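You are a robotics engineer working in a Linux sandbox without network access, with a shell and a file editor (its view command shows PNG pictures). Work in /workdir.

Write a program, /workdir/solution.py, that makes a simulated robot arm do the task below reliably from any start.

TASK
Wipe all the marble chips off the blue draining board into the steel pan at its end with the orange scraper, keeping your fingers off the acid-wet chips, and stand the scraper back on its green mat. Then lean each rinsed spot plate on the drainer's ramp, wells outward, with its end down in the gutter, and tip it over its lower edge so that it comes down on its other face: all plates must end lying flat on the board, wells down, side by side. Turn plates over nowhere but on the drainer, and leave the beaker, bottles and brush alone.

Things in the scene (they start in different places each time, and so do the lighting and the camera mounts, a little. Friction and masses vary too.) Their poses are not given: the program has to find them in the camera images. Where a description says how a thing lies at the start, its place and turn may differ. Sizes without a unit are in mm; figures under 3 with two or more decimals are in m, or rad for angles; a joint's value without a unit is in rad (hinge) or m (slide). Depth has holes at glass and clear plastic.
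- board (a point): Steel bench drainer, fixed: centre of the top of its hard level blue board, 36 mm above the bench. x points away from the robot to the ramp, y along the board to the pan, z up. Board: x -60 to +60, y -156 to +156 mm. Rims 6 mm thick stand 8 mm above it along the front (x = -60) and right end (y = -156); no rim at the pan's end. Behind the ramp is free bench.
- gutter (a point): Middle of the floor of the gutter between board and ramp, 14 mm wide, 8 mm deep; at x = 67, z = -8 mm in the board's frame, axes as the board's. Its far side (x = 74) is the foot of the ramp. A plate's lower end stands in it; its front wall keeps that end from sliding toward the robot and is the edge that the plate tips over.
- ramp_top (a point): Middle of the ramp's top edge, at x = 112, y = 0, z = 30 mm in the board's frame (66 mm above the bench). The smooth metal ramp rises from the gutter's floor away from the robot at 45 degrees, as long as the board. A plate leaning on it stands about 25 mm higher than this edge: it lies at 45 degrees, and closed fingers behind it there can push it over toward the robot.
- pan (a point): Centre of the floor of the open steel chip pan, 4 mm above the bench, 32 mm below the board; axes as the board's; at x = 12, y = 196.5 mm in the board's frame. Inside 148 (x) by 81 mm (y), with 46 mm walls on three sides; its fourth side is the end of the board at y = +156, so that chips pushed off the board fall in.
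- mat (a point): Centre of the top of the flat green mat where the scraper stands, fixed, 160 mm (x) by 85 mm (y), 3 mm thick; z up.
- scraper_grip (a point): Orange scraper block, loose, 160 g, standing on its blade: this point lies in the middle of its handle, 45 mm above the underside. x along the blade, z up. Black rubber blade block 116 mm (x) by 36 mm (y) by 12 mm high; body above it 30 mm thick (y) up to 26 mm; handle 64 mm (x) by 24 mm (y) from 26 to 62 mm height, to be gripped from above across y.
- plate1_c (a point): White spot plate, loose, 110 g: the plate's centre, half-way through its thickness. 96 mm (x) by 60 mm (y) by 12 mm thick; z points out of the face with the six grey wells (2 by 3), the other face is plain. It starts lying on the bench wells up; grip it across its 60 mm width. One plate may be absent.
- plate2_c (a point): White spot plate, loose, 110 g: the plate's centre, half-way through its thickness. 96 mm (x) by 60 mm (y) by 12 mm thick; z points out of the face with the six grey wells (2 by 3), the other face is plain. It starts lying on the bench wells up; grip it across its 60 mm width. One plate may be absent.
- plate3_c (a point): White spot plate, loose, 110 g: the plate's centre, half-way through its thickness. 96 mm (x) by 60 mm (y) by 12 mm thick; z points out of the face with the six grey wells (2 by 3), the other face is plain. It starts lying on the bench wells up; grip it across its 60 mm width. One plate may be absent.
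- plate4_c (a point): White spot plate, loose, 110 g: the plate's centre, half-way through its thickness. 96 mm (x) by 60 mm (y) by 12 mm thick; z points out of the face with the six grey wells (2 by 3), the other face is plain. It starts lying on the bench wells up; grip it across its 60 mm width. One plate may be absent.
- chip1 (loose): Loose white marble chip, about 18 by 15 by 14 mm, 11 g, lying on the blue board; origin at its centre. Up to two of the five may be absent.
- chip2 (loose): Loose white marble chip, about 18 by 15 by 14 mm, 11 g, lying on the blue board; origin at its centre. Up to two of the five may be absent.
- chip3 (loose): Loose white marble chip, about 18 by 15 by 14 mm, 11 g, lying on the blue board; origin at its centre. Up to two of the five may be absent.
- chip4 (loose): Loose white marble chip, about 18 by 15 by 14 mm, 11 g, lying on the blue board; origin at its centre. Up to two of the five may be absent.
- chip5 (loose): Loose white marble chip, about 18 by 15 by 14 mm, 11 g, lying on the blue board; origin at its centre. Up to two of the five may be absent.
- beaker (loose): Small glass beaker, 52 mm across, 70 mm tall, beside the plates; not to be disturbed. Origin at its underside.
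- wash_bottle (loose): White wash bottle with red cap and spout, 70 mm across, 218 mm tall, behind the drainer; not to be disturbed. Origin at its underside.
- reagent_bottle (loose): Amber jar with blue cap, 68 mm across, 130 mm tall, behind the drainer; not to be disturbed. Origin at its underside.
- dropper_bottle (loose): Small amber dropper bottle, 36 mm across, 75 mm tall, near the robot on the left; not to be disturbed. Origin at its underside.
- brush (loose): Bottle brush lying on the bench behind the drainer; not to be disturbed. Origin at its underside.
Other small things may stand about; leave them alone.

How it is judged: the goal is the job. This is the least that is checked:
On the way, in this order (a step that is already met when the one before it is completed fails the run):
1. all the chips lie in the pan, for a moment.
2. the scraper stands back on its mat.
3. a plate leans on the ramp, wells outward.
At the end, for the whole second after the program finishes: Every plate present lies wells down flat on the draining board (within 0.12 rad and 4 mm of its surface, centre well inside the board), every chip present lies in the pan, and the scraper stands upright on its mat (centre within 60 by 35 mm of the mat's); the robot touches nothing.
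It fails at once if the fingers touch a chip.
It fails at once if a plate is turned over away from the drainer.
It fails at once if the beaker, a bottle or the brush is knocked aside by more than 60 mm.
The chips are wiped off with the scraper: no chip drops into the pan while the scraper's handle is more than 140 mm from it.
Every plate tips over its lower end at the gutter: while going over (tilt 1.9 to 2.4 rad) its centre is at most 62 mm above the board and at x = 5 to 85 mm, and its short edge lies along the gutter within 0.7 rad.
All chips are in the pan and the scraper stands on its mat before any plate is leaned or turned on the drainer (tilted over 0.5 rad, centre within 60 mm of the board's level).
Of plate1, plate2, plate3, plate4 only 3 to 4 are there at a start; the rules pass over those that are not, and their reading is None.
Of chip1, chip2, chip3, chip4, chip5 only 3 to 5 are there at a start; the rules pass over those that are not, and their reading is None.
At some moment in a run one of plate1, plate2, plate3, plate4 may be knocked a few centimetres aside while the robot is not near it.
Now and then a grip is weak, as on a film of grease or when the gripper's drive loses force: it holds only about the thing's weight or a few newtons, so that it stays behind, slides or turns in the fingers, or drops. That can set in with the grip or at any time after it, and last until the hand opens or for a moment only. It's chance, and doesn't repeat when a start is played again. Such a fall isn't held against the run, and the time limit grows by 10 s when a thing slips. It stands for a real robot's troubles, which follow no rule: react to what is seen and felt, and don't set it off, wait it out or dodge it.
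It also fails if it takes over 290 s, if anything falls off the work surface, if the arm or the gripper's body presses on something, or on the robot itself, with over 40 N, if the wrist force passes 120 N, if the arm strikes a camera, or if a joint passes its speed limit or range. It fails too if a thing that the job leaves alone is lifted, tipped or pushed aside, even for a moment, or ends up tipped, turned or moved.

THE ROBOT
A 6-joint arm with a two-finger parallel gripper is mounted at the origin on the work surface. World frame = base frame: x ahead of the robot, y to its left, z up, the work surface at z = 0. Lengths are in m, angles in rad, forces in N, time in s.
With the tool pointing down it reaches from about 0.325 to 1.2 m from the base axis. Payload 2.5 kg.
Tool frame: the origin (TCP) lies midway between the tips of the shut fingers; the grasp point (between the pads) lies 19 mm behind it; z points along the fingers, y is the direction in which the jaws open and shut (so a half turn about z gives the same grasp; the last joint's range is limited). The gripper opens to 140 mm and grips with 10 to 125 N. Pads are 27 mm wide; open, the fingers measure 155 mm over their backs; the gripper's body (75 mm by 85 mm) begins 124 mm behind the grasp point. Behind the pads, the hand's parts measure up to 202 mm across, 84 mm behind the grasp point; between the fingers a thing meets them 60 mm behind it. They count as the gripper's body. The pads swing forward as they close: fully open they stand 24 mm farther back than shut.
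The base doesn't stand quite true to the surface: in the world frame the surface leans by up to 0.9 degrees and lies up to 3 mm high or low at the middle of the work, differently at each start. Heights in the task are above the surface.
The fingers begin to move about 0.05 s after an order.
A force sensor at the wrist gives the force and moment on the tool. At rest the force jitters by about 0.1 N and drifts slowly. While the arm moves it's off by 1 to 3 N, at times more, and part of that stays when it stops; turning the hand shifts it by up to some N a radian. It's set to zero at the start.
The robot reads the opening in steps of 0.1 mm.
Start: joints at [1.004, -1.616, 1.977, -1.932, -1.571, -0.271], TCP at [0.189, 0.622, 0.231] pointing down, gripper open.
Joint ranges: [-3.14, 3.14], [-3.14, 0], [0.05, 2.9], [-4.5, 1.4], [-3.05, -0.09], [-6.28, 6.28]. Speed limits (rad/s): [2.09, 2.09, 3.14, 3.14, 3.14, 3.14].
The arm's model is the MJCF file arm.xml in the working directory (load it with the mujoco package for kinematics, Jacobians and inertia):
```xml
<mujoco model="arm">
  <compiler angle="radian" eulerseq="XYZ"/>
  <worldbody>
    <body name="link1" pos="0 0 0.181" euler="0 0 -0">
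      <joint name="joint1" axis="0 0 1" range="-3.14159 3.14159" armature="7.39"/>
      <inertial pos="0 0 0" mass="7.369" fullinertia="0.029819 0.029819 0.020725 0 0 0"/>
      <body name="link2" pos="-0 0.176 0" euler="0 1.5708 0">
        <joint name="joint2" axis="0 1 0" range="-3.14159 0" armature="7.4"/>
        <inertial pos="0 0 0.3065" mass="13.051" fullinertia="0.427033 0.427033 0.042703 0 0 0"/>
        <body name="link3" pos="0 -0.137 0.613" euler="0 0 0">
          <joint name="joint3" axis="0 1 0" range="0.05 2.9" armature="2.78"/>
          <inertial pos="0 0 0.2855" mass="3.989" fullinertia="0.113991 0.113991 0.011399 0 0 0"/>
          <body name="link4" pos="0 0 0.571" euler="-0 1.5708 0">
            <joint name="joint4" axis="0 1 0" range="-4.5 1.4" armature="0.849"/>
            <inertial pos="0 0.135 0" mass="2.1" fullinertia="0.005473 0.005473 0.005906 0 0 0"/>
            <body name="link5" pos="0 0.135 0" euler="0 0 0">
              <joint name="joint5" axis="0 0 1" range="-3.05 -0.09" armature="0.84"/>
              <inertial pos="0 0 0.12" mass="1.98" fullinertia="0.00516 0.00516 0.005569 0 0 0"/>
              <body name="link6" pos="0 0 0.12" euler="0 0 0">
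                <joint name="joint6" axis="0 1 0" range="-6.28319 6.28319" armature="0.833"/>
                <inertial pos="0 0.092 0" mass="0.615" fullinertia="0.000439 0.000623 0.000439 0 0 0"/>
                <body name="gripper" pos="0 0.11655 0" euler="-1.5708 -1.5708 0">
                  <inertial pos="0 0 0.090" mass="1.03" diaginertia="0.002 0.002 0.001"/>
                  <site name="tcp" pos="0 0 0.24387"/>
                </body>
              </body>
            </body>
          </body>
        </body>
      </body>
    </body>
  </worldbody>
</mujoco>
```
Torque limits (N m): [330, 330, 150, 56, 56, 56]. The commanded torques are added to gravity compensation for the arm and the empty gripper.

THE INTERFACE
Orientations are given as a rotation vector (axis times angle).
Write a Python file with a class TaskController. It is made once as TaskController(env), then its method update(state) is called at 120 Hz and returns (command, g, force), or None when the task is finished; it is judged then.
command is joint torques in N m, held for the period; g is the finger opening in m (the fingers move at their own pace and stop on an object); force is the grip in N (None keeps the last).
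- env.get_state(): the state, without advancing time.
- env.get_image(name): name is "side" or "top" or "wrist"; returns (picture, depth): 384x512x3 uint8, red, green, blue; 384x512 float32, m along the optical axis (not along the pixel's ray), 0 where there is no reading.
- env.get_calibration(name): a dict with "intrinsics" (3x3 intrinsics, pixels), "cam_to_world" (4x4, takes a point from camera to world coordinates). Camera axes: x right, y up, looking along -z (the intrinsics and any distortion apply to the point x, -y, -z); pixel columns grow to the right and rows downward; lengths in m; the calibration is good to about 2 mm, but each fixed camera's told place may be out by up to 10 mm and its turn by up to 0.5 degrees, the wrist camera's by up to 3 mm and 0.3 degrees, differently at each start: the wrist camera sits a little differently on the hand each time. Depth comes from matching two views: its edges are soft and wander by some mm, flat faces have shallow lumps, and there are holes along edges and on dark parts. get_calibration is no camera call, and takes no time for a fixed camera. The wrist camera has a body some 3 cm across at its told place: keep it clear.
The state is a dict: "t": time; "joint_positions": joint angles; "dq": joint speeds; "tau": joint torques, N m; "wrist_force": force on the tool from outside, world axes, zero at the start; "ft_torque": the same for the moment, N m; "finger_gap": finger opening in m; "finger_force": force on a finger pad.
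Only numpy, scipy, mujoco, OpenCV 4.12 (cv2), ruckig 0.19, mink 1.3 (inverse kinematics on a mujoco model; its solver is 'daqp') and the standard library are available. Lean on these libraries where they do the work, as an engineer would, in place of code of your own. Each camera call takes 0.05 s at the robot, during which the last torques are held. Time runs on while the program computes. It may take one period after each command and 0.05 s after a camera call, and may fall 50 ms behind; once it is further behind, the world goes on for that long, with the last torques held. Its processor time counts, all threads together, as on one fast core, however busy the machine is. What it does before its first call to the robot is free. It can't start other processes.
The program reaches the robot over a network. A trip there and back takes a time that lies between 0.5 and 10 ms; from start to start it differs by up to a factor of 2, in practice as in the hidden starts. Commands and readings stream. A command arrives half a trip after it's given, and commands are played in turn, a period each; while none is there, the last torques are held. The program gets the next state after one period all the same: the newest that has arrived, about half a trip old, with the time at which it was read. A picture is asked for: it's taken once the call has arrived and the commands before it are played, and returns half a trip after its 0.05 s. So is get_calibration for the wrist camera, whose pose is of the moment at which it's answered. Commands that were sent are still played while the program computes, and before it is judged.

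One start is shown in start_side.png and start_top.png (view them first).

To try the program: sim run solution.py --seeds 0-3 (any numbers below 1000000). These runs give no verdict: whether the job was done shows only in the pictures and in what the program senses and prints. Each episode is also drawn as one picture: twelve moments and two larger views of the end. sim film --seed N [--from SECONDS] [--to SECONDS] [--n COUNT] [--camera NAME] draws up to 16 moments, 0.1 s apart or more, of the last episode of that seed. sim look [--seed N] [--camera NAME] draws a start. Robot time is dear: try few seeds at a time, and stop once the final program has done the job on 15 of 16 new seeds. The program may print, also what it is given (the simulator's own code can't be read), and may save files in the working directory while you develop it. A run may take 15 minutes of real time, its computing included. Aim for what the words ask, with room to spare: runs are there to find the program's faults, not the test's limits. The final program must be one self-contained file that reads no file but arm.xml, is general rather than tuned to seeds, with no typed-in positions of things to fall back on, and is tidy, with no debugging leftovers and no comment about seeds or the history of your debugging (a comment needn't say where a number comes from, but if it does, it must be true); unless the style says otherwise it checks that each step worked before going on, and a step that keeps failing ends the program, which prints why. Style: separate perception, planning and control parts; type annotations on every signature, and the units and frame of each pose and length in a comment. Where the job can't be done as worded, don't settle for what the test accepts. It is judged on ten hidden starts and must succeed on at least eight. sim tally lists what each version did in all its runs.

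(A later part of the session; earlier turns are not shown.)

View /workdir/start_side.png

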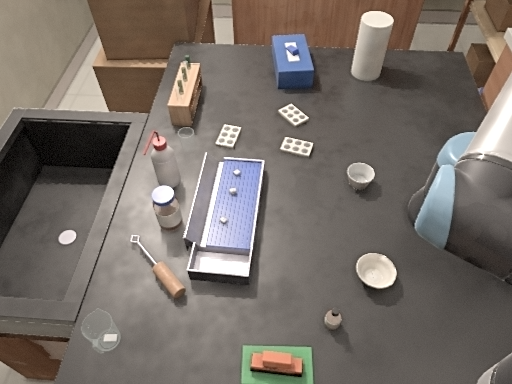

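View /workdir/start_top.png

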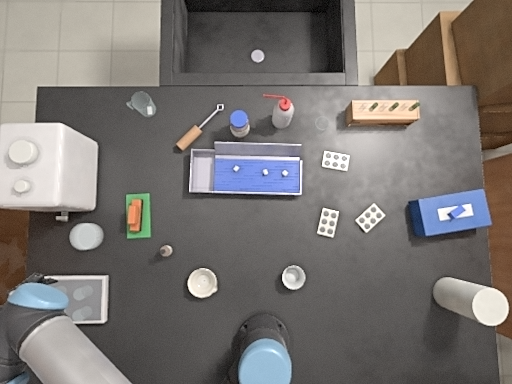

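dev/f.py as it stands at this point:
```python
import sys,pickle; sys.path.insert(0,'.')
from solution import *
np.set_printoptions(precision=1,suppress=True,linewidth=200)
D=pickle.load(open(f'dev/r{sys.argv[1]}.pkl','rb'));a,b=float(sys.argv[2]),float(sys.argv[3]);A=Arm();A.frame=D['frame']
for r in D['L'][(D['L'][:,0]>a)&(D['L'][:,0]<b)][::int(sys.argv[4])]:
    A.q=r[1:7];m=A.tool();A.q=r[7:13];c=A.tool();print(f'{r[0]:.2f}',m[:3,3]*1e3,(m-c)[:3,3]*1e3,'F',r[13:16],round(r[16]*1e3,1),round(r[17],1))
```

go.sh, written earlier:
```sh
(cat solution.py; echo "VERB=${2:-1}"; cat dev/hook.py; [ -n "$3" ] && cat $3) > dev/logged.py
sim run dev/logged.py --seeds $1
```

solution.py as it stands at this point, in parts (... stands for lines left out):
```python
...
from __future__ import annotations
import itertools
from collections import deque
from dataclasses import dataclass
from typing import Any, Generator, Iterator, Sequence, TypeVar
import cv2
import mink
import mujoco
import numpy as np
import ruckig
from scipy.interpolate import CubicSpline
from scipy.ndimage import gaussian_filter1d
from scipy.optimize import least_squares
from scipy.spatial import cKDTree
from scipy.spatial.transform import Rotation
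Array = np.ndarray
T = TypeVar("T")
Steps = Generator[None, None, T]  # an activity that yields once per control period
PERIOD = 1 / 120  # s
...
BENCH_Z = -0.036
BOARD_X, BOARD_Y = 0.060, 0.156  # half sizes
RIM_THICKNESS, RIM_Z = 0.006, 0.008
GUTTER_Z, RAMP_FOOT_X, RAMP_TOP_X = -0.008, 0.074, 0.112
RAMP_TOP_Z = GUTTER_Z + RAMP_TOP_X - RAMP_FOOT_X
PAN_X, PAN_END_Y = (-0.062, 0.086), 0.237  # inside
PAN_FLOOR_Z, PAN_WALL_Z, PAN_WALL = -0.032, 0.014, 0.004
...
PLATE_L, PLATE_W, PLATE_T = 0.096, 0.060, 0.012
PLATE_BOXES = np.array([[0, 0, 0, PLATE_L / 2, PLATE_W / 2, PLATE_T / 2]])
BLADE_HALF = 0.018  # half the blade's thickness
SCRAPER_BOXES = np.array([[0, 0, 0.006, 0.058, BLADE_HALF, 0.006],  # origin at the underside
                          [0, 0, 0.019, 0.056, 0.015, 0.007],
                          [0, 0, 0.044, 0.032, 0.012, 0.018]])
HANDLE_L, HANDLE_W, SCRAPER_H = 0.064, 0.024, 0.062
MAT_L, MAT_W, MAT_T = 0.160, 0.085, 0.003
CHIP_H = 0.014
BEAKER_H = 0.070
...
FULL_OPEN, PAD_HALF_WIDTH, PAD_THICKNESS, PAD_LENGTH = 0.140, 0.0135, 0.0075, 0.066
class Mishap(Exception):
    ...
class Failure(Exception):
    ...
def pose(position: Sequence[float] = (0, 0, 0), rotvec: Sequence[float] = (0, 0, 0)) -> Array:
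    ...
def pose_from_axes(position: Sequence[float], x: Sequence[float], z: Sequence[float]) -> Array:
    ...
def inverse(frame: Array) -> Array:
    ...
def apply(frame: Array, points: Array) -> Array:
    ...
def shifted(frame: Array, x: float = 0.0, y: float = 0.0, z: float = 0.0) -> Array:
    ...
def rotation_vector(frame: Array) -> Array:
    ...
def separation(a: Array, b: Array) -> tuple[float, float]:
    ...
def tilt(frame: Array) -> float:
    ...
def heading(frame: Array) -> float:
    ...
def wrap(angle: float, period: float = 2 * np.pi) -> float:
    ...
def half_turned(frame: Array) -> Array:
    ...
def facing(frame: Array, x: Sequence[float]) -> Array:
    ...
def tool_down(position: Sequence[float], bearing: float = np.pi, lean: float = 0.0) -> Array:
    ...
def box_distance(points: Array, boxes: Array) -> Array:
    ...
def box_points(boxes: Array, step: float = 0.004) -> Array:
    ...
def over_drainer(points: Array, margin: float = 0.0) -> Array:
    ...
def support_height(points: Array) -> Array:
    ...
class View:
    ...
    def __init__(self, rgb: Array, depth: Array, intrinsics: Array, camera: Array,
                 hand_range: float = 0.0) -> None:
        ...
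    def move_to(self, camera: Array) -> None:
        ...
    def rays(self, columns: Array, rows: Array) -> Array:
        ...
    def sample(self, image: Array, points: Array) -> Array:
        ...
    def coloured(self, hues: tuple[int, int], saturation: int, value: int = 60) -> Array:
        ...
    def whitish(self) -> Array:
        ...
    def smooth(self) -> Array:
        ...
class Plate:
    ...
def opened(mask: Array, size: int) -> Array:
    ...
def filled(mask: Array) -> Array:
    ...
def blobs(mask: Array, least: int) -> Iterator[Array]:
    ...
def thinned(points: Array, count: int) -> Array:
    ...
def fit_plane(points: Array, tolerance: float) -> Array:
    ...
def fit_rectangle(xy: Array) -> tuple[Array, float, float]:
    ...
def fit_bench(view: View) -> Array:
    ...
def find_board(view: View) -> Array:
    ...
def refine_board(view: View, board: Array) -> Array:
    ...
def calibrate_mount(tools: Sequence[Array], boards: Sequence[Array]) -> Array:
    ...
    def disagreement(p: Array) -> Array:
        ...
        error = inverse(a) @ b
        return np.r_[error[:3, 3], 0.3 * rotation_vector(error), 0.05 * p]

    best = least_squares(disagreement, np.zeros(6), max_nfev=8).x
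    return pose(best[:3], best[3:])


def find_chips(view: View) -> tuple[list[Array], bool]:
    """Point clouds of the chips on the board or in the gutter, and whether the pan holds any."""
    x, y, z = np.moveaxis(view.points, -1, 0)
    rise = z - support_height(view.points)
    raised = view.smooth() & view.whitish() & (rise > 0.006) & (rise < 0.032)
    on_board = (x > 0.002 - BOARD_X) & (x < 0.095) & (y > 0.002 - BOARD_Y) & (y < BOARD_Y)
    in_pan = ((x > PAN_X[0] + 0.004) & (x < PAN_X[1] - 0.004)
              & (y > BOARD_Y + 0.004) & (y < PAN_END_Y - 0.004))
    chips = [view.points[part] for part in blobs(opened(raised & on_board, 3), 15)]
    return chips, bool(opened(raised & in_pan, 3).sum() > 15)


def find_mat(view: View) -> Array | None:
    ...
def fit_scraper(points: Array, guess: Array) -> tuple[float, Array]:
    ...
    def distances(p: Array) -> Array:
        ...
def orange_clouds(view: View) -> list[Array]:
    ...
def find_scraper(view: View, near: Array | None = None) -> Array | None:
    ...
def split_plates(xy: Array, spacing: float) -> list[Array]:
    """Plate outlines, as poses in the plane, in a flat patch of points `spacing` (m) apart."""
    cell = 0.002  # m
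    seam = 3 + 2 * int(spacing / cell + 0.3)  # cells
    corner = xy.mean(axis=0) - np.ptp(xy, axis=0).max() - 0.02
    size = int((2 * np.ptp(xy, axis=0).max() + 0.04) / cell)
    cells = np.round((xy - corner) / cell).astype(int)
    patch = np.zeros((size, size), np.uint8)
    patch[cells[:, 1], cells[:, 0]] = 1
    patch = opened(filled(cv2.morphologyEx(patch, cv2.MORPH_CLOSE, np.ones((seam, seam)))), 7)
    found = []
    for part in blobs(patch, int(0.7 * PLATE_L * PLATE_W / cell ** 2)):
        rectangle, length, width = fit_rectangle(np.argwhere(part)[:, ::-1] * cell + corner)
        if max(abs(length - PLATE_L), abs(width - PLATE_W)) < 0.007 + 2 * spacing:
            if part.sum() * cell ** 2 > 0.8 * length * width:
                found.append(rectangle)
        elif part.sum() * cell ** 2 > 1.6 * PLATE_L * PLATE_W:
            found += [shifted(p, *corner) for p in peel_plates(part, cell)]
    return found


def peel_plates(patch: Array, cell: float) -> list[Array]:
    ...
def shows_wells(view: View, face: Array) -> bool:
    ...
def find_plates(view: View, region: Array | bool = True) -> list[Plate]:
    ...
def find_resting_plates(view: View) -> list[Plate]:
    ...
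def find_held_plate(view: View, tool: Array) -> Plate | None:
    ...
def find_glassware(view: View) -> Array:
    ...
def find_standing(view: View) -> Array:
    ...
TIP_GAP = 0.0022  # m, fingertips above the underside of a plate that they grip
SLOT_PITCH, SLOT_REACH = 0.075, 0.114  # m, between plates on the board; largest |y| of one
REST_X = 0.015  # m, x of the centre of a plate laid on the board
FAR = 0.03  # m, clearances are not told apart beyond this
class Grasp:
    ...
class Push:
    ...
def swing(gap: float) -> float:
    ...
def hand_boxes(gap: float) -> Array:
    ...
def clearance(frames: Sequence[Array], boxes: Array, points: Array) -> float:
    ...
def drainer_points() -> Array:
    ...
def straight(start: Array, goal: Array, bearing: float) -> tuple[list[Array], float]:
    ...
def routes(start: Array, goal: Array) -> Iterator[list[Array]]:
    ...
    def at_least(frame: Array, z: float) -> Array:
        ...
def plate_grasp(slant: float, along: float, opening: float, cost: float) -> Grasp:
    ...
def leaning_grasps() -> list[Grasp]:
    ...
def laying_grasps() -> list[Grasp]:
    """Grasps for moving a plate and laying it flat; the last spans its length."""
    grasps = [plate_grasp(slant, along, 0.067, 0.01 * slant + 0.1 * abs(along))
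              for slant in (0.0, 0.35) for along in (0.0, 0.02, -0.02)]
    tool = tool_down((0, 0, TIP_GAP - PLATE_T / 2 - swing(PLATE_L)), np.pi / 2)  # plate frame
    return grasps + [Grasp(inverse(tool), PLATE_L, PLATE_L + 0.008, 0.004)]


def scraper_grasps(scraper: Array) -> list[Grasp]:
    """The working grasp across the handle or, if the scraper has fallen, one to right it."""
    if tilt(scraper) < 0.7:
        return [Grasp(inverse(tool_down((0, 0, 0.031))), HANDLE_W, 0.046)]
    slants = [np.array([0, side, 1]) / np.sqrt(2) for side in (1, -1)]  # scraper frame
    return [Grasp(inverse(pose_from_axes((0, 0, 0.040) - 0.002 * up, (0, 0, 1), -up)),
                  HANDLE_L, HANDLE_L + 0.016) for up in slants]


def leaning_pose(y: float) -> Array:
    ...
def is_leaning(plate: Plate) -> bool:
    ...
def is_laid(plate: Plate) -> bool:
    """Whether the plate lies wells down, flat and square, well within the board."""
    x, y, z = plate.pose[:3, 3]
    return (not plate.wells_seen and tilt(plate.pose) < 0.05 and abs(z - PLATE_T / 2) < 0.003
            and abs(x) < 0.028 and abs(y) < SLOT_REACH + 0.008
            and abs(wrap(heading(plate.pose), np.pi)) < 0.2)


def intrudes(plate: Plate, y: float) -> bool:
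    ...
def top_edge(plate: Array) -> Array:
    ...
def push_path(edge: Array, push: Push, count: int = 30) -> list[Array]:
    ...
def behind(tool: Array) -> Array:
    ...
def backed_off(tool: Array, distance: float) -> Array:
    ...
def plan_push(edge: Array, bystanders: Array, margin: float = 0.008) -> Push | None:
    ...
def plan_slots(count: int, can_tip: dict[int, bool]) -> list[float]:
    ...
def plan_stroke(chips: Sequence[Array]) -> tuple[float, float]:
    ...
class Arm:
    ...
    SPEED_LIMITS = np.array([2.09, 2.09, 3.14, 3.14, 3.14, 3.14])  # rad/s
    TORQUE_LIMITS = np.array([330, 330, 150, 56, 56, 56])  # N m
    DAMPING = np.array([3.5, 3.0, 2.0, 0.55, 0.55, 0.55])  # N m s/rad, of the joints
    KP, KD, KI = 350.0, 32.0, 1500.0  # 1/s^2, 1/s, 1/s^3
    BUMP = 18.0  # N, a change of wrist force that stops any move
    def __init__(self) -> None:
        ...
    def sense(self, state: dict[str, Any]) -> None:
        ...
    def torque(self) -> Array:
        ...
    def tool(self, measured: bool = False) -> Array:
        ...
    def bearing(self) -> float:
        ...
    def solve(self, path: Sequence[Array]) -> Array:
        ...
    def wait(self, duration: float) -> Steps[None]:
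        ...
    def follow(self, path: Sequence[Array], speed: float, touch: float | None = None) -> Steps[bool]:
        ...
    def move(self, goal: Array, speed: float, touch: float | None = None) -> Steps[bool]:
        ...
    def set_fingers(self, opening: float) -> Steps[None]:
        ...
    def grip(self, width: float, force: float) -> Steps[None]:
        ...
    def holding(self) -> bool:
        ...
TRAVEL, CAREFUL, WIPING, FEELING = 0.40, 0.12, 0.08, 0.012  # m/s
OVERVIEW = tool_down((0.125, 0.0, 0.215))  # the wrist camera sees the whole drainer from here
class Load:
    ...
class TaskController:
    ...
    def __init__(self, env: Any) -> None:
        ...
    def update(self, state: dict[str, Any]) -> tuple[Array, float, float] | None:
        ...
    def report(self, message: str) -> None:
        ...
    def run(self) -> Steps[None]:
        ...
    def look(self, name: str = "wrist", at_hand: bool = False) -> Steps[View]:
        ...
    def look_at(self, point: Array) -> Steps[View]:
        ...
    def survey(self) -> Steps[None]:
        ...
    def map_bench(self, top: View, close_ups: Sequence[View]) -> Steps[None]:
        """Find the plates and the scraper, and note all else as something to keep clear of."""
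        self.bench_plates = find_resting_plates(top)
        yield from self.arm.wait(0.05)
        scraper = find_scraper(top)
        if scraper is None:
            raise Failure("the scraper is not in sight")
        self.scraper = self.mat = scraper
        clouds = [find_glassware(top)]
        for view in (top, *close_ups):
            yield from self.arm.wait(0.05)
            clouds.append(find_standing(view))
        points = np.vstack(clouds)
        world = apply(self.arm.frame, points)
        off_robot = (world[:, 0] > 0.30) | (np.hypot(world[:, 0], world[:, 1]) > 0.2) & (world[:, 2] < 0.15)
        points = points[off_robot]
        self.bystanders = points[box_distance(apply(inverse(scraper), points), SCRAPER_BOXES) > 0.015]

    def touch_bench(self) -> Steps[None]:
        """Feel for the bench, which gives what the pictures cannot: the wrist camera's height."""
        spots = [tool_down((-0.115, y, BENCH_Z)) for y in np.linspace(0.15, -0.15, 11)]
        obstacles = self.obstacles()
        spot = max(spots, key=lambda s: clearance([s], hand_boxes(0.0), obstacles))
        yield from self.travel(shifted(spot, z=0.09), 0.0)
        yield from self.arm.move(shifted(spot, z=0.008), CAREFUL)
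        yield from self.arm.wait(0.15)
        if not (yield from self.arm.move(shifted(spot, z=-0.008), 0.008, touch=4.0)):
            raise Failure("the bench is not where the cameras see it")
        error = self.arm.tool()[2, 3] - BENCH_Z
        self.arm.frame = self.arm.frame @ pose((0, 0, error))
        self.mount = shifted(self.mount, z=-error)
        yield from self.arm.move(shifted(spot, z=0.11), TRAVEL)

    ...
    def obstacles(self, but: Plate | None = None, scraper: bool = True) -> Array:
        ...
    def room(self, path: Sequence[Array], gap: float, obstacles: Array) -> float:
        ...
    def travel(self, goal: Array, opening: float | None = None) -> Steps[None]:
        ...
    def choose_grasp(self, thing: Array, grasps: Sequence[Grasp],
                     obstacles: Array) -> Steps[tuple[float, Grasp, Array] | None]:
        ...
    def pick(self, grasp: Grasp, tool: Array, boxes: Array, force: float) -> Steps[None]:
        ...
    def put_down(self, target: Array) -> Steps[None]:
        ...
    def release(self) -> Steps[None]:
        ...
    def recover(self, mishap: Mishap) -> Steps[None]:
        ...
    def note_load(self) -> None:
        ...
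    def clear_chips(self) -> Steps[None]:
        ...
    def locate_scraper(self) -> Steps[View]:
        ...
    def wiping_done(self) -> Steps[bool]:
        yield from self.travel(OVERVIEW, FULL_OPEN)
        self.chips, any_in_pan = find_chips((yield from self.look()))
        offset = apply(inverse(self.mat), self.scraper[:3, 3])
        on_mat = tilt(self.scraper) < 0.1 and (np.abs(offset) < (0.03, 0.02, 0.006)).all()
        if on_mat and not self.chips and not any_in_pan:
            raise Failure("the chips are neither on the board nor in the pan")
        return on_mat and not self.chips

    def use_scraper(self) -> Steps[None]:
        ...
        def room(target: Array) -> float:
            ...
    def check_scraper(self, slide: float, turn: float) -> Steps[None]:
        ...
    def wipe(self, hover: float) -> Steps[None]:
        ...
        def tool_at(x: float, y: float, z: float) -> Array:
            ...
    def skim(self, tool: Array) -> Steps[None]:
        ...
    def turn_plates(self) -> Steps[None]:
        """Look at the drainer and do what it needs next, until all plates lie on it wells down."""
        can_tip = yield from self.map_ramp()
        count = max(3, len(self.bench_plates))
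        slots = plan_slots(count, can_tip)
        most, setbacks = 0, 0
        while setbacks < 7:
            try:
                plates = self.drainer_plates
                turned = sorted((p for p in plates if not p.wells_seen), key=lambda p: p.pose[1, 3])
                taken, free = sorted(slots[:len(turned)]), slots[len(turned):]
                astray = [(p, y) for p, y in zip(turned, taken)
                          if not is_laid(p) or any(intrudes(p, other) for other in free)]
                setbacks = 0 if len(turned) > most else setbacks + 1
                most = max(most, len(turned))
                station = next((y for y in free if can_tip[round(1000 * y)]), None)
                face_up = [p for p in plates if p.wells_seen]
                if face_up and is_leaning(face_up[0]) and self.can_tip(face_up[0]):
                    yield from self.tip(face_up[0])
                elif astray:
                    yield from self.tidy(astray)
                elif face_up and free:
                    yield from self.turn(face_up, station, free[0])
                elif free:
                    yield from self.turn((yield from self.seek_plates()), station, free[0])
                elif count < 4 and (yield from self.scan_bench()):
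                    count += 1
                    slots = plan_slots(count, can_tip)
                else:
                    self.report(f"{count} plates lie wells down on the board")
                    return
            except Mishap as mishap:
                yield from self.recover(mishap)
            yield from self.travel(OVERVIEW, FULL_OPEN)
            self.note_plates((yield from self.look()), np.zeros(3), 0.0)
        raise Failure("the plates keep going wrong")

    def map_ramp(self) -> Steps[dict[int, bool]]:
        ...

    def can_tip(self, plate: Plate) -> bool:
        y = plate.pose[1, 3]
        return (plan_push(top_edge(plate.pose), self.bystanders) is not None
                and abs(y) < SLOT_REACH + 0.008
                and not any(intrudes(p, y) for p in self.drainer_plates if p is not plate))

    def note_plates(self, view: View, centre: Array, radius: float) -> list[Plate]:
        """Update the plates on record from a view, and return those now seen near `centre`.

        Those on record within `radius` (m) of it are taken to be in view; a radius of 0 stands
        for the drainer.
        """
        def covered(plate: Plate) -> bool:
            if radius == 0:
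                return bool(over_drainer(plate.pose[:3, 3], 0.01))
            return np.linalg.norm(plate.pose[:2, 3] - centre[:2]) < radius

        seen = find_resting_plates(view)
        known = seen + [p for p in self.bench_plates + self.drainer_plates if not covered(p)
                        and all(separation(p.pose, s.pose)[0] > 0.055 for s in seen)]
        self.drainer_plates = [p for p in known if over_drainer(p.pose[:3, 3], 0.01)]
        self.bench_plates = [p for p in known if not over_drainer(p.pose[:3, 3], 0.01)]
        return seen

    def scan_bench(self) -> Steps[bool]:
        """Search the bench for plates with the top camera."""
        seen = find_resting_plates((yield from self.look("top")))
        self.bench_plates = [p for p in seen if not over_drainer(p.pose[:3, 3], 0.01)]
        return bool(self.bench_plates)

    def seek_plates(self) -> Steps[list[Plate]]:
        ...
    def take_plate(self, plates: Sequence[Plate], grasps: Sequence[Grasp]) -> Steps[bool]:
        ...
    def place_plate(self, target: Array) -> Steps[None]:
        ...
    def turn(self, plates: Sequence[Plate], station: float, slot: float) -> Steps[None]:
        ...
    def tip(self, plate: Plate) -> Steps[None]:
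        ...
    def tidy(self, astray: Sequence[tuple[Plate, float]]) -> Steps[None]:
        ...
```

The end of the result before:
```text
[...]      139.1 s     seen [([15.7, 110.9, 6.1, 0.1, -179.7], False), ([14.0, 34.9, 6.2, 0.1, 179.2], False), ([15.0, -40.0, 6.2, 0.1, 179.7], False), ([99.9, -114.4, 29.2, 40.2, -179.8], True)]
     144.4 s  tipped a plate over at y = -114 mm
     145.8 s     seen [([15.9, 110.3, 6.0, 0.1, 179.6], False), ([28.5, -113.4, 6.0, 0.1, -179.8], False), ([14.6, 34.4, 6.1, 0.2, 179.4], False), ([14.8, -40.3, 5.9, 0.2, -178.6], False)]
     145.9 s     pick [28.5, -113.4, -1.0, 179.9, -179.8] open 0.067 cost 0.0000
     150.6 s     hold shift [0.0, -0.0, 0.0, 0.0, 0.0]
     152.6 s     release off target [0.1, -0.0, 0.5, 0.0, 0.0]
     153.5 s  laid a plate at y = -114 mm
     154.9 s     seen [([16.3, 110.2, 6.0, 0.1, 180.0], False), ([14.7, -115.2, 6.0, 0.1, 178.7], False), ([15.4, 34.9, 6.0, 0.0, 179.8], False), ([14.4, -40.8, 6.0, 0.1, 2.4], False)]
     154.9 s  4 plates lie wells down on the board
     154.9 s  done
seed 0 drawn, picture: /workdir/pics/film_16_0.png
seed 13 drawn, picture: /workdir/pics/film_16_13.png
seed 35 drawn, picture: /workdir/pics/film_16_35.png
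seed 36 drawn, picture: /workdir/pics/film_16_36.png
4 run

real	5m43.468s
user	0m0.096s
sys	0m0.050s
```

```bash
cd /workdir; cat > dev/h.py <<'E'
import sys,pickle; sys.path.insert(0,'.')
from solution import *
np.set_printoptions(precision=1,suppress=True,linewidth=200)
for i in sys.argv[1:]:
    D=pickle.load(open(f'dev/r{i}.pkl','rb'));v=D['V'][0]
    V=View(v['rgb'],v['d'],v['K'],v['cam']);b=refine_board(V,find_board(V));V.move_to(inverse(b)@V.camera)
    print([(p.pose[:3,3]*1e3,round(tilt(p.pose),2),p.wells_seen) for p in find_resting_plates(V)])
E
python dev/h.py 16095
```

View /workdir/pics/film_16_36.png

```text
[(array([-323.7, -224.2,  -17. ]), 0.39, False), (array([  82. , -415.5,  -29.9]), 0.03, True), (array([ -76.2, -253.9,  -30.3]), 0.02, True), (array([ -62.4, -383.1,  -29. ]), 0.04, True), (array([ 124.9, -276.3,  -31.1]), 0.01, True)]
```

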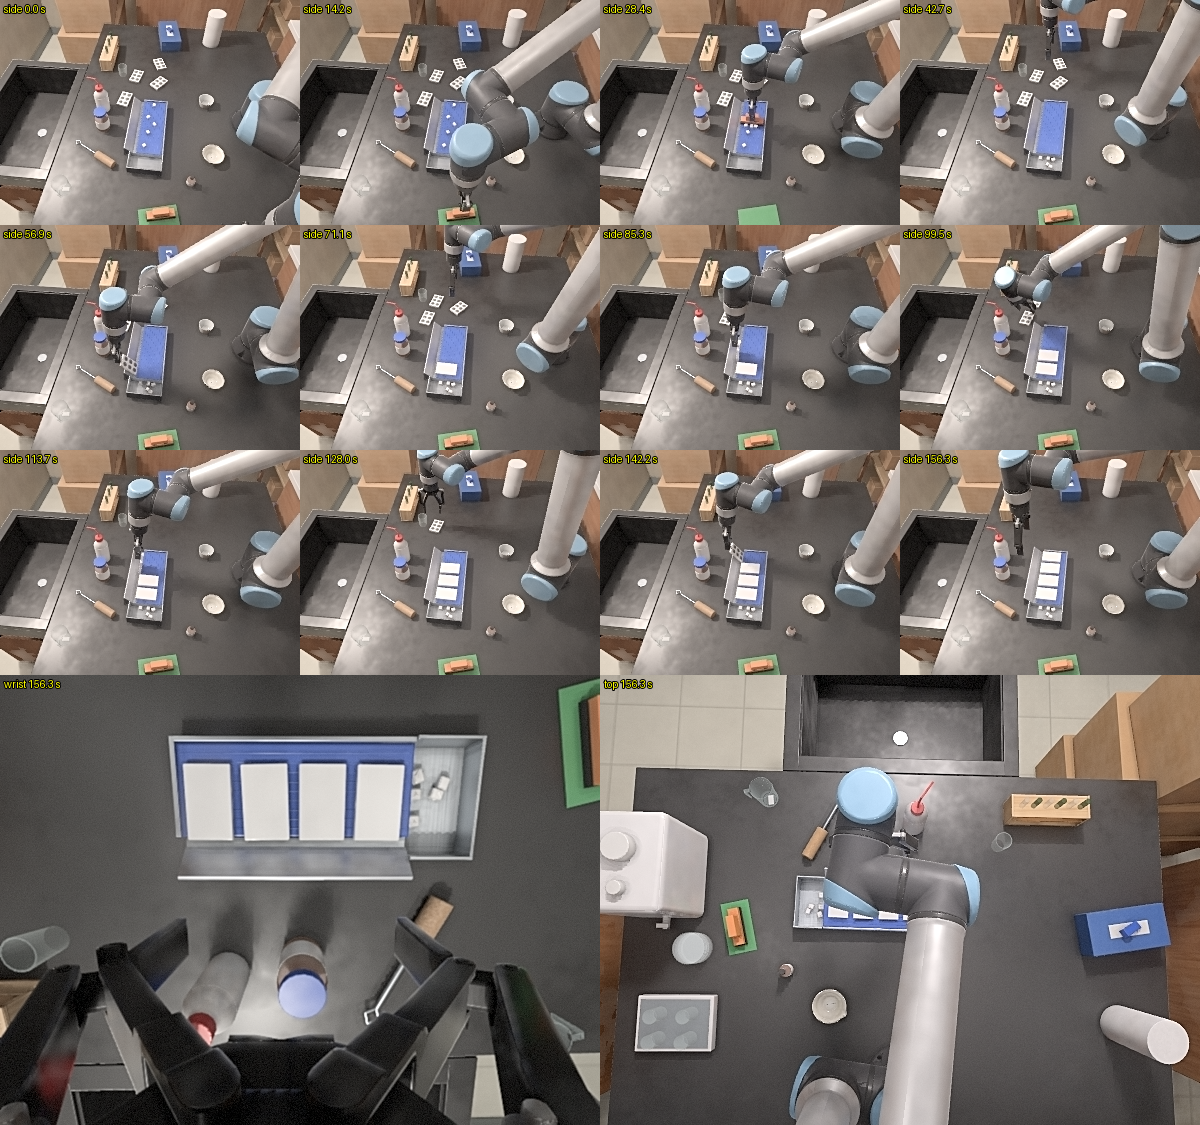

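```bash
cd /workdir; python - <<'E'
exec(open('dev/ed.py').read())
rep("patch = opened(filled(cv2.morphologyEx(patch, cv2.MORPH_CLOSE, np.ones((seam, seam)))), 7)","patch = opened(cv2.morphologyEx(patch, cv2.MORPH_CLOSE, np.ones((seam, seam))), 7)")
rep("abs(x) < 0.028","abs(x) < 0.035")
rep("        self.bench_plates = find_resting_plates(top)\n","        self.bench_plates = [p for p in find_resting_plates(top) if p.wells_seen]\n")
rep("count = max(3, len(self.bench_plates))","count = 4 if len(self.bench_plates) > 3 else 3")
rep("        seen = find_resting_plates(view)\n        known","        seen = self.plates_in(view)\n        known")
rep('seen = find_resting_plates((yield from self.look("top")))','seen = self.plates_in((yield from self.look("top")))')
rep('''    def note_plates(self''','''    def plates_in(self, view: View) -> list[Plate]:
        """The plates in a view, less look-alikes that are part of something that stands about."""
        return [p for p in find_resting_plates(view)
                if (box_distance(apply(inverse(p.pose), self.bystanders), PLATE_BOXES) < 0).sum() < 30]

    def note_plates(self''')
rep('''tuple[list[Array], bool]:
    """Point clouds of the chips on the board or in the gutter, and whether the pan holds any."""''','''tuple[list[Array], Array]:
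    """A point cloud for each chip on the board or in the gutter, and one of those in the pan."""''')
rep("return chips, bool(opened(raised & in_pan, 3).sum() > 15)","return chips, view.points[opened(raised & in_pan, 3)]")
rep("self.chips, any_in_pan = find_chips","self.chips, in_pan = find_chips")
rep('''        if on_mat and not self.chips and not any_in_pan:
            raise Failure("the chips are neither on the board nor in the pan")
        return on_mat and not self.chips
''','''        if self.chips or not on_mat:
            return False
        if len(in_pan) == 0:
            raise Failure("the chips are neither on the board nor in the pan")
        self.bystanders = np.vstack([self.bystanders, in_pan])
        return True
''')
rep('''Grasps for moving a plate and laying it flat; the last spans its length."""''','''Grasps for moving a plate and laying it flat: across its width, or spanning its length."""''')
between("    tool = tool_down((0, 0, TIP_GAP - PLATE_T / 2 - swing(PLATE_L))","def scraper_grasps",'''    for height, play, cost in ((TIP_GAP, 0.008, 0.004), (PLATE_T / 2, 0.004, 0.008)):
        tool = tool_down((0, 0, height - PLATE_T / 2 - swing(PLATE_L)), np.pi / 2)  # plate frame
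        grasps.append(Grasp(inverse(tool), PLATE_L, PLATE_L + play, cost))
    return grasps


''')
rep("np.linspace(0.15, -0.15, 11)","np.linspace(0.10, -0.10, 9)")
save()
E
python dev/h.py 16095 41804 11367 55287; python dev/off.py | grep -A1 "^\[" | grep plates | awk -F'array' '{print NF-1}'
cat > dev/fault.py <<'E'

_H=TaskController
class TaskController(_H):
    n=0;drop=None
    def pick(s,g,t,b,f):
        yield from super().pick(g,t,b,f)
        if s.n==0: s.rng=np.random.default_rng(s.id+SALT)
        s.n+=1
        sc=b is SCRAPER_BOXES
        s.used=getattr(s,'used',[0,0])
        if s.used[sc]<(2 if not sc else 1) and (sc or s.rng.random()<.7):
            s.used[sc]+=1;s.drop=s.arm.state['t']+(s.rng.uniform(1.2,4) if sc else s.rng.uniform(1.0,4.2));s.w=g.width
    def update(s,st):
        r=super().update(st)
        if r and s.drop and s.drop<st['t']:
            if s.load and st['t']<s.drop+.35:
                if st['t']<s.drop+.01: s.report(f'INJECT drop at {_S(s.arm.tool()@s.load.hold)}')
                return r[0],s.w+.004,r[2]
            s.drop=None
        return r
SALT=0
E
time bash dev/go.sh 13,21,31,32 1 dev/fault.py | cut -c1-260
```

```text
[(array([  82. , -415.5,  -29.9]), 0.03, True), (array([ -76.2, -253.9,  -30.3]), 0.02, True), (array([ -62.4, -383.1,  -29. ]), 0.04, True), (array([ 124.9, -276.3,  -31.1]), 0.01, True)]
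[(array([  82.8, -615.2,  -30.5]), 0.03, True), (array([ -25.5, -462.3,  -30.1]), 0.01, True), (array([  98.7, -292.7,  -30.5]), 0.04, True)]
[(array([-205.1, -238.3,  -30.9]), 0.02, True), (array([ -95.6, -449. ,  -30.6]), 0.01, True), (array([ -27.7, -275.1,  -30.6]), 0.02, True)]
[(array([   2.5, -497.5,  -30.5]), 0.01, True), (array([ 134. , -372.8,  -30. ]), 0.03, True), (array([  -7.1, -326.8,  -29.9]), 0.06, True), (array([ 172.6, -184.1,  -30.7]), 0.02, True)]
4
3
3
3
3
4
seed 13: ran (128.98 s, 1.3 s of it while the program computed)
  peaks (forces smoothed over 0.04 s; joint_speed as a share of its limit): {'wrist_N': 13.63, 'joint_speed': 0.6}
  printed:
    id 16095
    touch dz -0.7 board [562.4, 91.2, 36.0, 0.6, -3.2]
      12.1 s  found 3 chips and 4 plates
      13.7 s     pick [-111.3, 378.0, -1.9, 179.1, 170.5] open 0.046 cost 0.0000
      18.3 s  the grip was lost; looking again
      22.2 s     pick [-114.6, 391.5, -1.9, 179.0, 156.8] open 0.046 cost 0.0000
      32.2 s     skim [2.1, -125.3, 1.1, 0.0, 0.0]
      39.3 s     hold shift [0.0, 0.0, 0.0, 0.0, -0.0]
      41.7 s     release off target [0.0, 0.0, 0.1, 0.0, -0.0]
      45.6 s  the chips are in the pan and the scraper is on its mat
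    XXXXXXXXXXXXXXXXXXXXXXXXXXXXXXXXXXXXXX....................................... [-0.039, -0.114, 0.111, 0.036]
      48.8 s     seen [([-65.1, -385.1, -29.8, 0.0, -66.0], True), ([82.5, -417.7, -29.7, 0.1, 110.8], True), ([123.0, -277.3, -29.7, 0.1, -76.1], True)]
      48.8 s     pick [85.1, -424.5, -30.6, 154.8, -69.2] open 0.076 cost 0.0000
      55.5 s  INJECT drop at [93.5, -179.5, 133.3, 18.8, 61.3]
      55.5 s  INJECT drop at [93.6, -176.8, 133.3, 19.0, 60.8]
      56.2 s  the grip was lost; looking again
      58.4 s     seen [([-78.3, -248.0, -30.0, 0.1, 4.1], True), ([-59.5, -333.1, -30.0, 0.1, -64.9], True), ([-4.7, -64.2, 6.3, 0.2, -127.7], True), ([123.4, -276.4, -29.9, 0.2, 105.6], True)]
      58.5 s     pick [-9.2, -69.9, 5.3, 154.9, -127.6] open 0.076 cost 0.0000
      63.7 s  INJECT drop at [101.5, 110.9, 63.6, 42.1, 0.0]
      64.0 s  the plate has shifted in the fingers; looking again
      64.3 s  the grip was lost
      66.7 s     seen [([-80.1, -246.6, -30.0, 0.1, 4.2], True), ([-58.7, -335.1, -30.0, 0.1, -67.8], True), ([1.2, 107.2, 6.2, 0.1, 3.2], True), ([122.9, -276.2, -29.9, 0.1, 104.7], True)]
      66.8 s     pick [-6.1, 106.8, 5.3, 154.9, -176.8] open 0.076 cost 0.0000
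      72.2 s     hold shift [0.0, 0.0, 0.0, 0.0, 0.0]
      74.0 s     release off target [0.7, 0.0, 0.8, 0.0, 0.0]
      76.0 s     seen [([99.3, 109.9, 28.0, 40.1, 0.1], True)]
      81.3 s  tipped a plate over at y = 110 mm
      82.7 s     seen [([-79.4, -247.0, -29.9, 0.0, 3.9], True), ([-58.5, -335.6, -29.9, 0.0, -68.1], True), ([30.8, 110.4, 6.0, 0.0, 179.6], False), ([122.7, -277.1, -29.9, 0.1, 105.4], True)]
      82.8 s     pick [30.8, 110.4, -1.0, 180.0, 179.6] open 0.067 cost 0.0000
      88.0 s     hold shift [0.0, 0.0, 0.0, 0.0, -0.0]
      89.8 s     release off target [0.0, 0.0, 0.5, 0.0, 0.0]
      90.7 s  laid a plate at y = -39 mm
      92.1 s     seen [([-79.1, -247.1, -30.0, 0.1, 4.1], True), ([-58.5, -333.5, -30.0, 0.1, -67.9], True), ([14.3, -40.3, 6.0, 0.0, -0.8], False), ([123.5, -276.7, -29.9, 0.2, 104.4], True)]
      93.8 s     seen [([-77.9, -248.6, -29.7, 0.1, 3.4], True), ([-57.7, -333.6, -29.8, 0.1, 114.7], True), ([121.1, -277.0, -29.7, 0.3, 102.6], True)]
      94.0 s     pick [-60.8, -326.9, -30.7, 154.9, 114.6] open 0.076 cost 0.0000
     100.7 s     hold shift [0.0, 0.0, 0.0, 0.0, 0.0]
     102.5 s     release off target [0.9, 0.0, 0.9, 0.0, 0.0]
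     104.4 s     seen [([14.5, -40.0, 6.1, 0.2, -0.7], False), ([99.2, 110.0, 27.9, 40.3, -179.9], True)]
     109.8 s  tipped a plate over at y = 110 mm
     111.1 s     seen [([-78.4, -247.6, -30.0, 0.0, 3.6], True), ([28.3, 110.1, 5.9, 0.1, -179.6], False), ([14.5, -40.5, 6.1, 0.1, 179.4], False), ([123.1, -277.1, -29.9, 0.3, -75.1], True)]
     111.1 s  there is no room to move a plate into its place; looking again
     113.2 s     seen [([-79.3, -248.5, -30.0, 0.2, -176.2], True), ([15.3, -39.8, 6.1, 0.2, -0.6], False), ([28.9, 110.5, 6.0, 0.0, -179.7], False), ([122.2, -277.6, -29.9, 0.3, 104.6], True)]
     113.2 s  there is no room to move a plate into its place; looking again
     115.2 s     seen [([-78.8, -248.2, -30.0, 0.1, -176.7], True), ([28.8, 110.4, 6.0, 0.1, -179.4], False), ([13.6, -40.2, 6.0, 0.1, 179.7], False), ([123.1, -277.3, -29.9, 0.2, -75.0], True)]
     115.2 s  there is no room to move a plate into its place; looking again
     117.3 s     seen [([-79.0, -248.4, -29.9, 0.0, -176.1], True), ([14.9, -39.5, 6.0, 0.1, 0.4], False), ([28.7, 110.2, 6.0, 0.2, -0.5], False), ([123.0, -276.3, -29.9, 0.2, 105.2], True)]
     117.3 s  there is no room to move a plate into its place; looking again
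     119.4 s     seen [([-79.4, -248.6, -30.0, 0.1, -176.5], True), ([15.4, -39.5, 6.0, 0.1, 179.7], False), ([29.1, 109.7, 6.0, 0.1, 0.1], False), ([122.6, -277.7, -30.0, 0.2, 104.6], True)]
     119.4 s  there is no room to move a plate into its place; looking again
     121.4 s     seen [([-78.5, -248.6, -29.9, 0.1, -175.8], True), ([28.7, 110.1, 6.0, 0.0, -179.7], False), ([13.3, -40.4, 6.0, 0.1, -179.5], False), ([122.4, -276.9, -30.0, 0.2, 105.2], True)]
     121.4 s  there is no room to move a plate into its place; looking again
     123.5 s     seen [([-77.8, -248.7, -29.9, 0.1, 3.6], True), ([28.8, 110.2, 5.9, 0.1, 179.8], False), ([14.0, -40.0, 6.1, 0.2, -0.5], False), ([122.5, -276.1, -30.0, 0.2, 104.5], True)]
     123.5 s  there is no room to move a plate into its place; looking again
     125.5 s     seen [([-78.2, -248.2, -29.9, 0.1, 3.9], True), ([13.7, -40.0, 6.0, 0.1, 179.8], False), ([28.5, 109.9, 6.0, 0.1, -179.6], False), ([122.0, -276.6, -29.9, 0.2, 104.6], True)]
     125.5 s  there is no room to move a plate into its place; looking again
     127.6 s     seen [([-78.4, -247.4, -30.0, 0.1, 3.9], True), ([28.1, 109.9, 5.9, 0.0, -179.5], False), ([13.5, -40.0, 6.1, 0.1, 179.6], False), ([123.2, -276.7, -29.9, 0.1, 105.3], True)]
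     127.6 s  giving up: the plates keep going wrong
seed 21: ran (26.05 s, 1.48 s of it while the program computed)
  peaks (forces smoothed over 0.04 s; joint_speed as a share of its limit): {'wrist_N': 11.47, 'joint_speed': 0.6}
  printed:
    id 55380
    touch dz 1.1 board [575.9, -23.0, 37.4, 0.9, -5.3]
      13.2 s  found 4 chips and 3 plates
      14.9 s     pick [-205.2, 401.8, -1.4, 179.9, 174.3] open 0.046 cost 0.0000
      20.8 s  INJECT drop at [-175.9, -111.8, 30.0, 0.0, -0.0]
      21.4 s  the grip was lost; looking again
      24.8 s  giving up: the scraper lies where it cannot be gripped
seed 31: ran (24.47 s, 1.04 s of it while the program computed)
  peaks (forces smoothed over 0.04 s; joint_speed as a share of its limit): {'wrist_N': 10.64, 'joint_speed': 0.59}
  printed:
    id 71063
    touch dz -0.5 board [596.4, 9.4, 38.0, 0.9, -0.6]
      13.1 s  found 3 chips and 3 plates
      14.4 s     pick [-135.9, 313.3, -2.0, 179.5, 176.2] open 0.046 cost 0.0000
      19.0 s  INJECT drop at [-135.9, 119.8, 30.0, 0.2, -2.0]
      19.0 s  INJECT drop at [-135.9, 116.5, 30.0, 0.2, -2.0]
      19.7 s  the grip was lost; looking again
      23.2 s  giving up: the scraper lies where it cannot be gripped
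seed 32: ran (28.69 s, 1.35 s of it while the program computed)
  peaks (forces smoothed over 0.04 s; joint_speed as a share of its limit): {'wrist_N': 14.31, 'joint_speed': 0.6}
  printed:
    id 43367
    touch dz -1.9 board [556.6, 104.5, 37.6, 0.4, -2.6]
      13.2 s  found 4 chips and 3 plates
      14.7 s     pick [-97.4, 364.6, -2.4, 179.4, -171.2] open 0.046 cost 0.0000
      21.3 s  INJECT drop at [2.0, -109.6, 30.0, 0.0, 0.0]
      22.0 s  the blade did not come down on the drainer; looking again
      23.9 s  the hand met something in its way
      27.4 s  giving up: the scraper lies where it cannot be gripped
seed 13 drawn, picture: /workdir/pics/film_20_13.png
seed 21 drawn, picture: /workdir/pics/film_20_21.png
seed 31 drawn, picture: /workdir/pics/film_20_31.png
seed 32 drawn, picture: /workdir/pics/film_20_32.png
4 run

real	5m39.458s
user	0m0.082s
sys	0m0.023s
```

```bash
cd /workdir; cat > dev/i.py <<'E'
import sys,pickle; sys.path.insert(0,'.')
from solution import *
np.set_printoptions(precision=2,suppress=True,linewidth=200)
out=[]
for i in sys.argv[1:]:
    D=pickle.load(open(f'dev/r{i}.pkl','rb'))
    v=D['V'][-2];V=View(v['rgb'],v['d'],v['K'],v['cam'],.235);s=find_scraper(V);print(i,s[:3]*[1,1,1,1e3])
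    out.append(np.vstack([cv2.resize(x['rgb'][...,::-1],None,fx=1.3,fy=1.3) for x in D['V'][-2:]]))
    for g in scraper_grasps(s):
        for w in(s,half_turned(s)):
            t=w@inverse(g.hold);print('  ',np.pi-tilt(t),np.hypot(*apply(D['frame']@t,np.array([0,0,-.36]))[:2]),clearance([t],hand_boxes(g.opening),drainer_points()),clearance([t],hand_boxes(g.opening),D['by']))
cv2.imwrite('m.png',np.hstack(out))
E
python dev/i.py 55380 71063 43367;  python dev/f.py 43367 21.2 24.5 12
```

View /workdir/m.png

```text
55380 [[  -0.99   -0.02   -0.14 -135.87]
 [  -0.14    0.14    0.98  -97.24]
 [  -0.      0.99   -0.14  -15.23]]
   0.9237667695532359 0.4713718764736459 0.011867385460131994 0.03
   2.494557913877282 0.44016253683497675 0.03 0.03
   2.494557913877282 0.44016253683497675 0.03 0.03
   0.9237667695532359 0.4713718764736459 0.011867385460131994 0.03
71063 [[   1.     -0.01   -0.1  -130.32]
 [  -0.1    -0.14   -0.99   16.06]
 [  -0.      0.99   -0.14  -15.73]]
   0.9266547964203329 0.5223043108642508 0.0011319181025230454 0.03
   2.497427796791085 0.49566890810658665 0.03 0.03
   2.497427796791085 0.49566890810658665 0.03 0.03
   0.9266547964203329 0.5223043108642508 0.0011319181025230454 0.03
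43367 [[ -0.97   0.19  -0.16 -42.34]
 [ -0.14   0.12   0.98 147.61]
 [  0.2    0.98  -0.09  28.77]]
   0.8927500509021646 0.7815443748954399 0.016148238246630843 -0.015445454837963384
   2.4217648457523517 0.6774077008209108 0.019968128025743638 0.03
   2.4217648457523517 0.6774077008209108 0.019968128025743638 0.03
   0.8927500509021646 0.7815443748954399 0.016148238246630843 -0.015445454837963384
21.21 [   2.  -109.6   61.1] [-0. -0.  0.] F [ 0.8  0.9 -1.6] 21.9 59.5
21.31 [   2.1 -109.6   61.1] [ 0.1 -0.   0.1] F [ 0.9  0.9 -1.3] 21.9 59.5
21.46 [   2.5 -109.7   61.4] [ 0.5 -0.1  0.4] F [ 1.7 -1.8  0.7] 28.1 0.0
21.56 [   2.4 -109.8   61.4] [ 0.4 -0.2  0.4] F [1.2 0.4 0.2] 28.1 0.2
21.66 [   2.3 -109.9   60.9] [ 0.3 -0.3  0.2] F [1.1 0.4 1. ] 28.1 0.3
21.76 [   2.9 -110.6   60.4] [ 0.6 -0.5  0.4] F [1.  2.6 3.8] 19.3 58.4
21.86 [   3.  -110.3   60.5] [ 0.6 -0.3  0.6] F [ 1.1 -0.4  3.4] 19.3 58.6
21.96 [   3.  -110.4   60.5] [ 0.6 -0.4  0.6] F [ 0.6 -0.3  5.2] 19.3 58.8
22.06 [   3.  -110.4   60.5] [-0.  0.  0.] F [1.  0.1 1.8] 19.3 58.5
22.16 [   2.4 -110.    61.1] [-0.6  0.4 -0.5] F [ 1.   0.7 -1.6] 19.3 58.4
22.26 [   2.1 -109.8   64.9] [-0.9  0.6 -0.8] F [ 1.   1.  -1.5] 19.3 58.4
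22.36 [   2.4 -110.    71.1] [-0.6  0.4 -0.5] F [ 1.7  0.7 -2.3] 19.3 58.4
22.46 [   2.7 -110.2   76.9] [-0.3  0.2 -0.2] F [ 1.5  1.1 -0.1] 19.3 58.4
22.56 [   2.9 -110.4   79.9] [-0.1  0.  -0.1] F [ 1.   0.7 -0.8] 19.3 58.4
22.66 [   2.9 -110.4   80.4] [-0.1  0.  -0.1] F [ 0.8  0.7 -1.5] 19.3 58.4
22.76 [   3.  -110.3   80.4] [-0.  0. -0.] F [ 1.3  0.  -1.3] 19.3 58.4
22.86 [   2.2 -106.7   80.4] [ 0.  -0.1  0. ] F [ 2.4  0.2 -0.3] 19.3 58.4
22.96 [ -0.7 -93.   80. ] [-0. -0.  0.] F [ 2.4 -1.2 -0.8] 19.3 58.4
23.06 [ -6.1 -67.5  79.3] [-0.  0. -0.] F [ 1.  -1.5 -2. ] 19.3 58.4
23.16 [-13.6 -32.   78.4] [-0.   0.1  0. ] F [ 0.7  1.9 -2.8] 19.3 58.4
23.26 [-21.8   7.   77.3] [-0.   0.1 -0. ] F [ 2.7 -1.3 -1.3] 19.3 58.4
23.36 [-30.1  46.1  76.2] [ 0. -0. -0.] F [ 1.6  0.5 -0.6] 19.3 58.4
23.46 [-38.3  85.2  75.2] [ 0.1 -0.   0.1] F [ 2.5 -0.2  0.6] 19.3 58.4
23.56 [-46.6 124.3  74.2] [ 0.1 -0.   0.1] F [ 1.2 -0.1 -2.8] 19.3 58.4
23.66 [-53.4 161.5  73.8] [ 1.4 -1.6  0.7] F [-0.8 10.   1.1] 4.3 3.4
23.76 [-59.8 189.1  72.7] [ 0.6 -0.2  0.4] F [ 0.3  5.  -1.4] 0.0 0.0
23.86 [-61.6 194.7  72.2] [-0.2  0.3 -0. ] F [0.5 1.  0. ] 0.0 0.0
23.96 [-61.8 194.9  72.1] [-0.4  0.5 -0.1] F [0.7 0.8 0.3] 0.0 0.0
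24.06 [-61.8 194.9  72.5] [-0.3  0.4 -0.1] F [ 0.9  0.7 -0.1] 0.0 0.0
24.16 [-61.7 194.7  75.3] [-0.2  0.3 -0.1] F [ 1.6  0.2 -1. ] 0.0 0.0
24.26 [-61.5 194.5  81.7] [-0.1  0.1 -0. ] F [ 0.6  0.8 -1.1] 0.0 0.0
24.36 [-61.5 194.5  91.5] [-0.   0.1  0. ] F [ 1.4  2.3 -1.3] 0.0 0.0
24.46 [-61.4 194.5 103.3] [0.  0.  0.1] F [ 1.5  3.2 -0.1] 0.0 0.0
```

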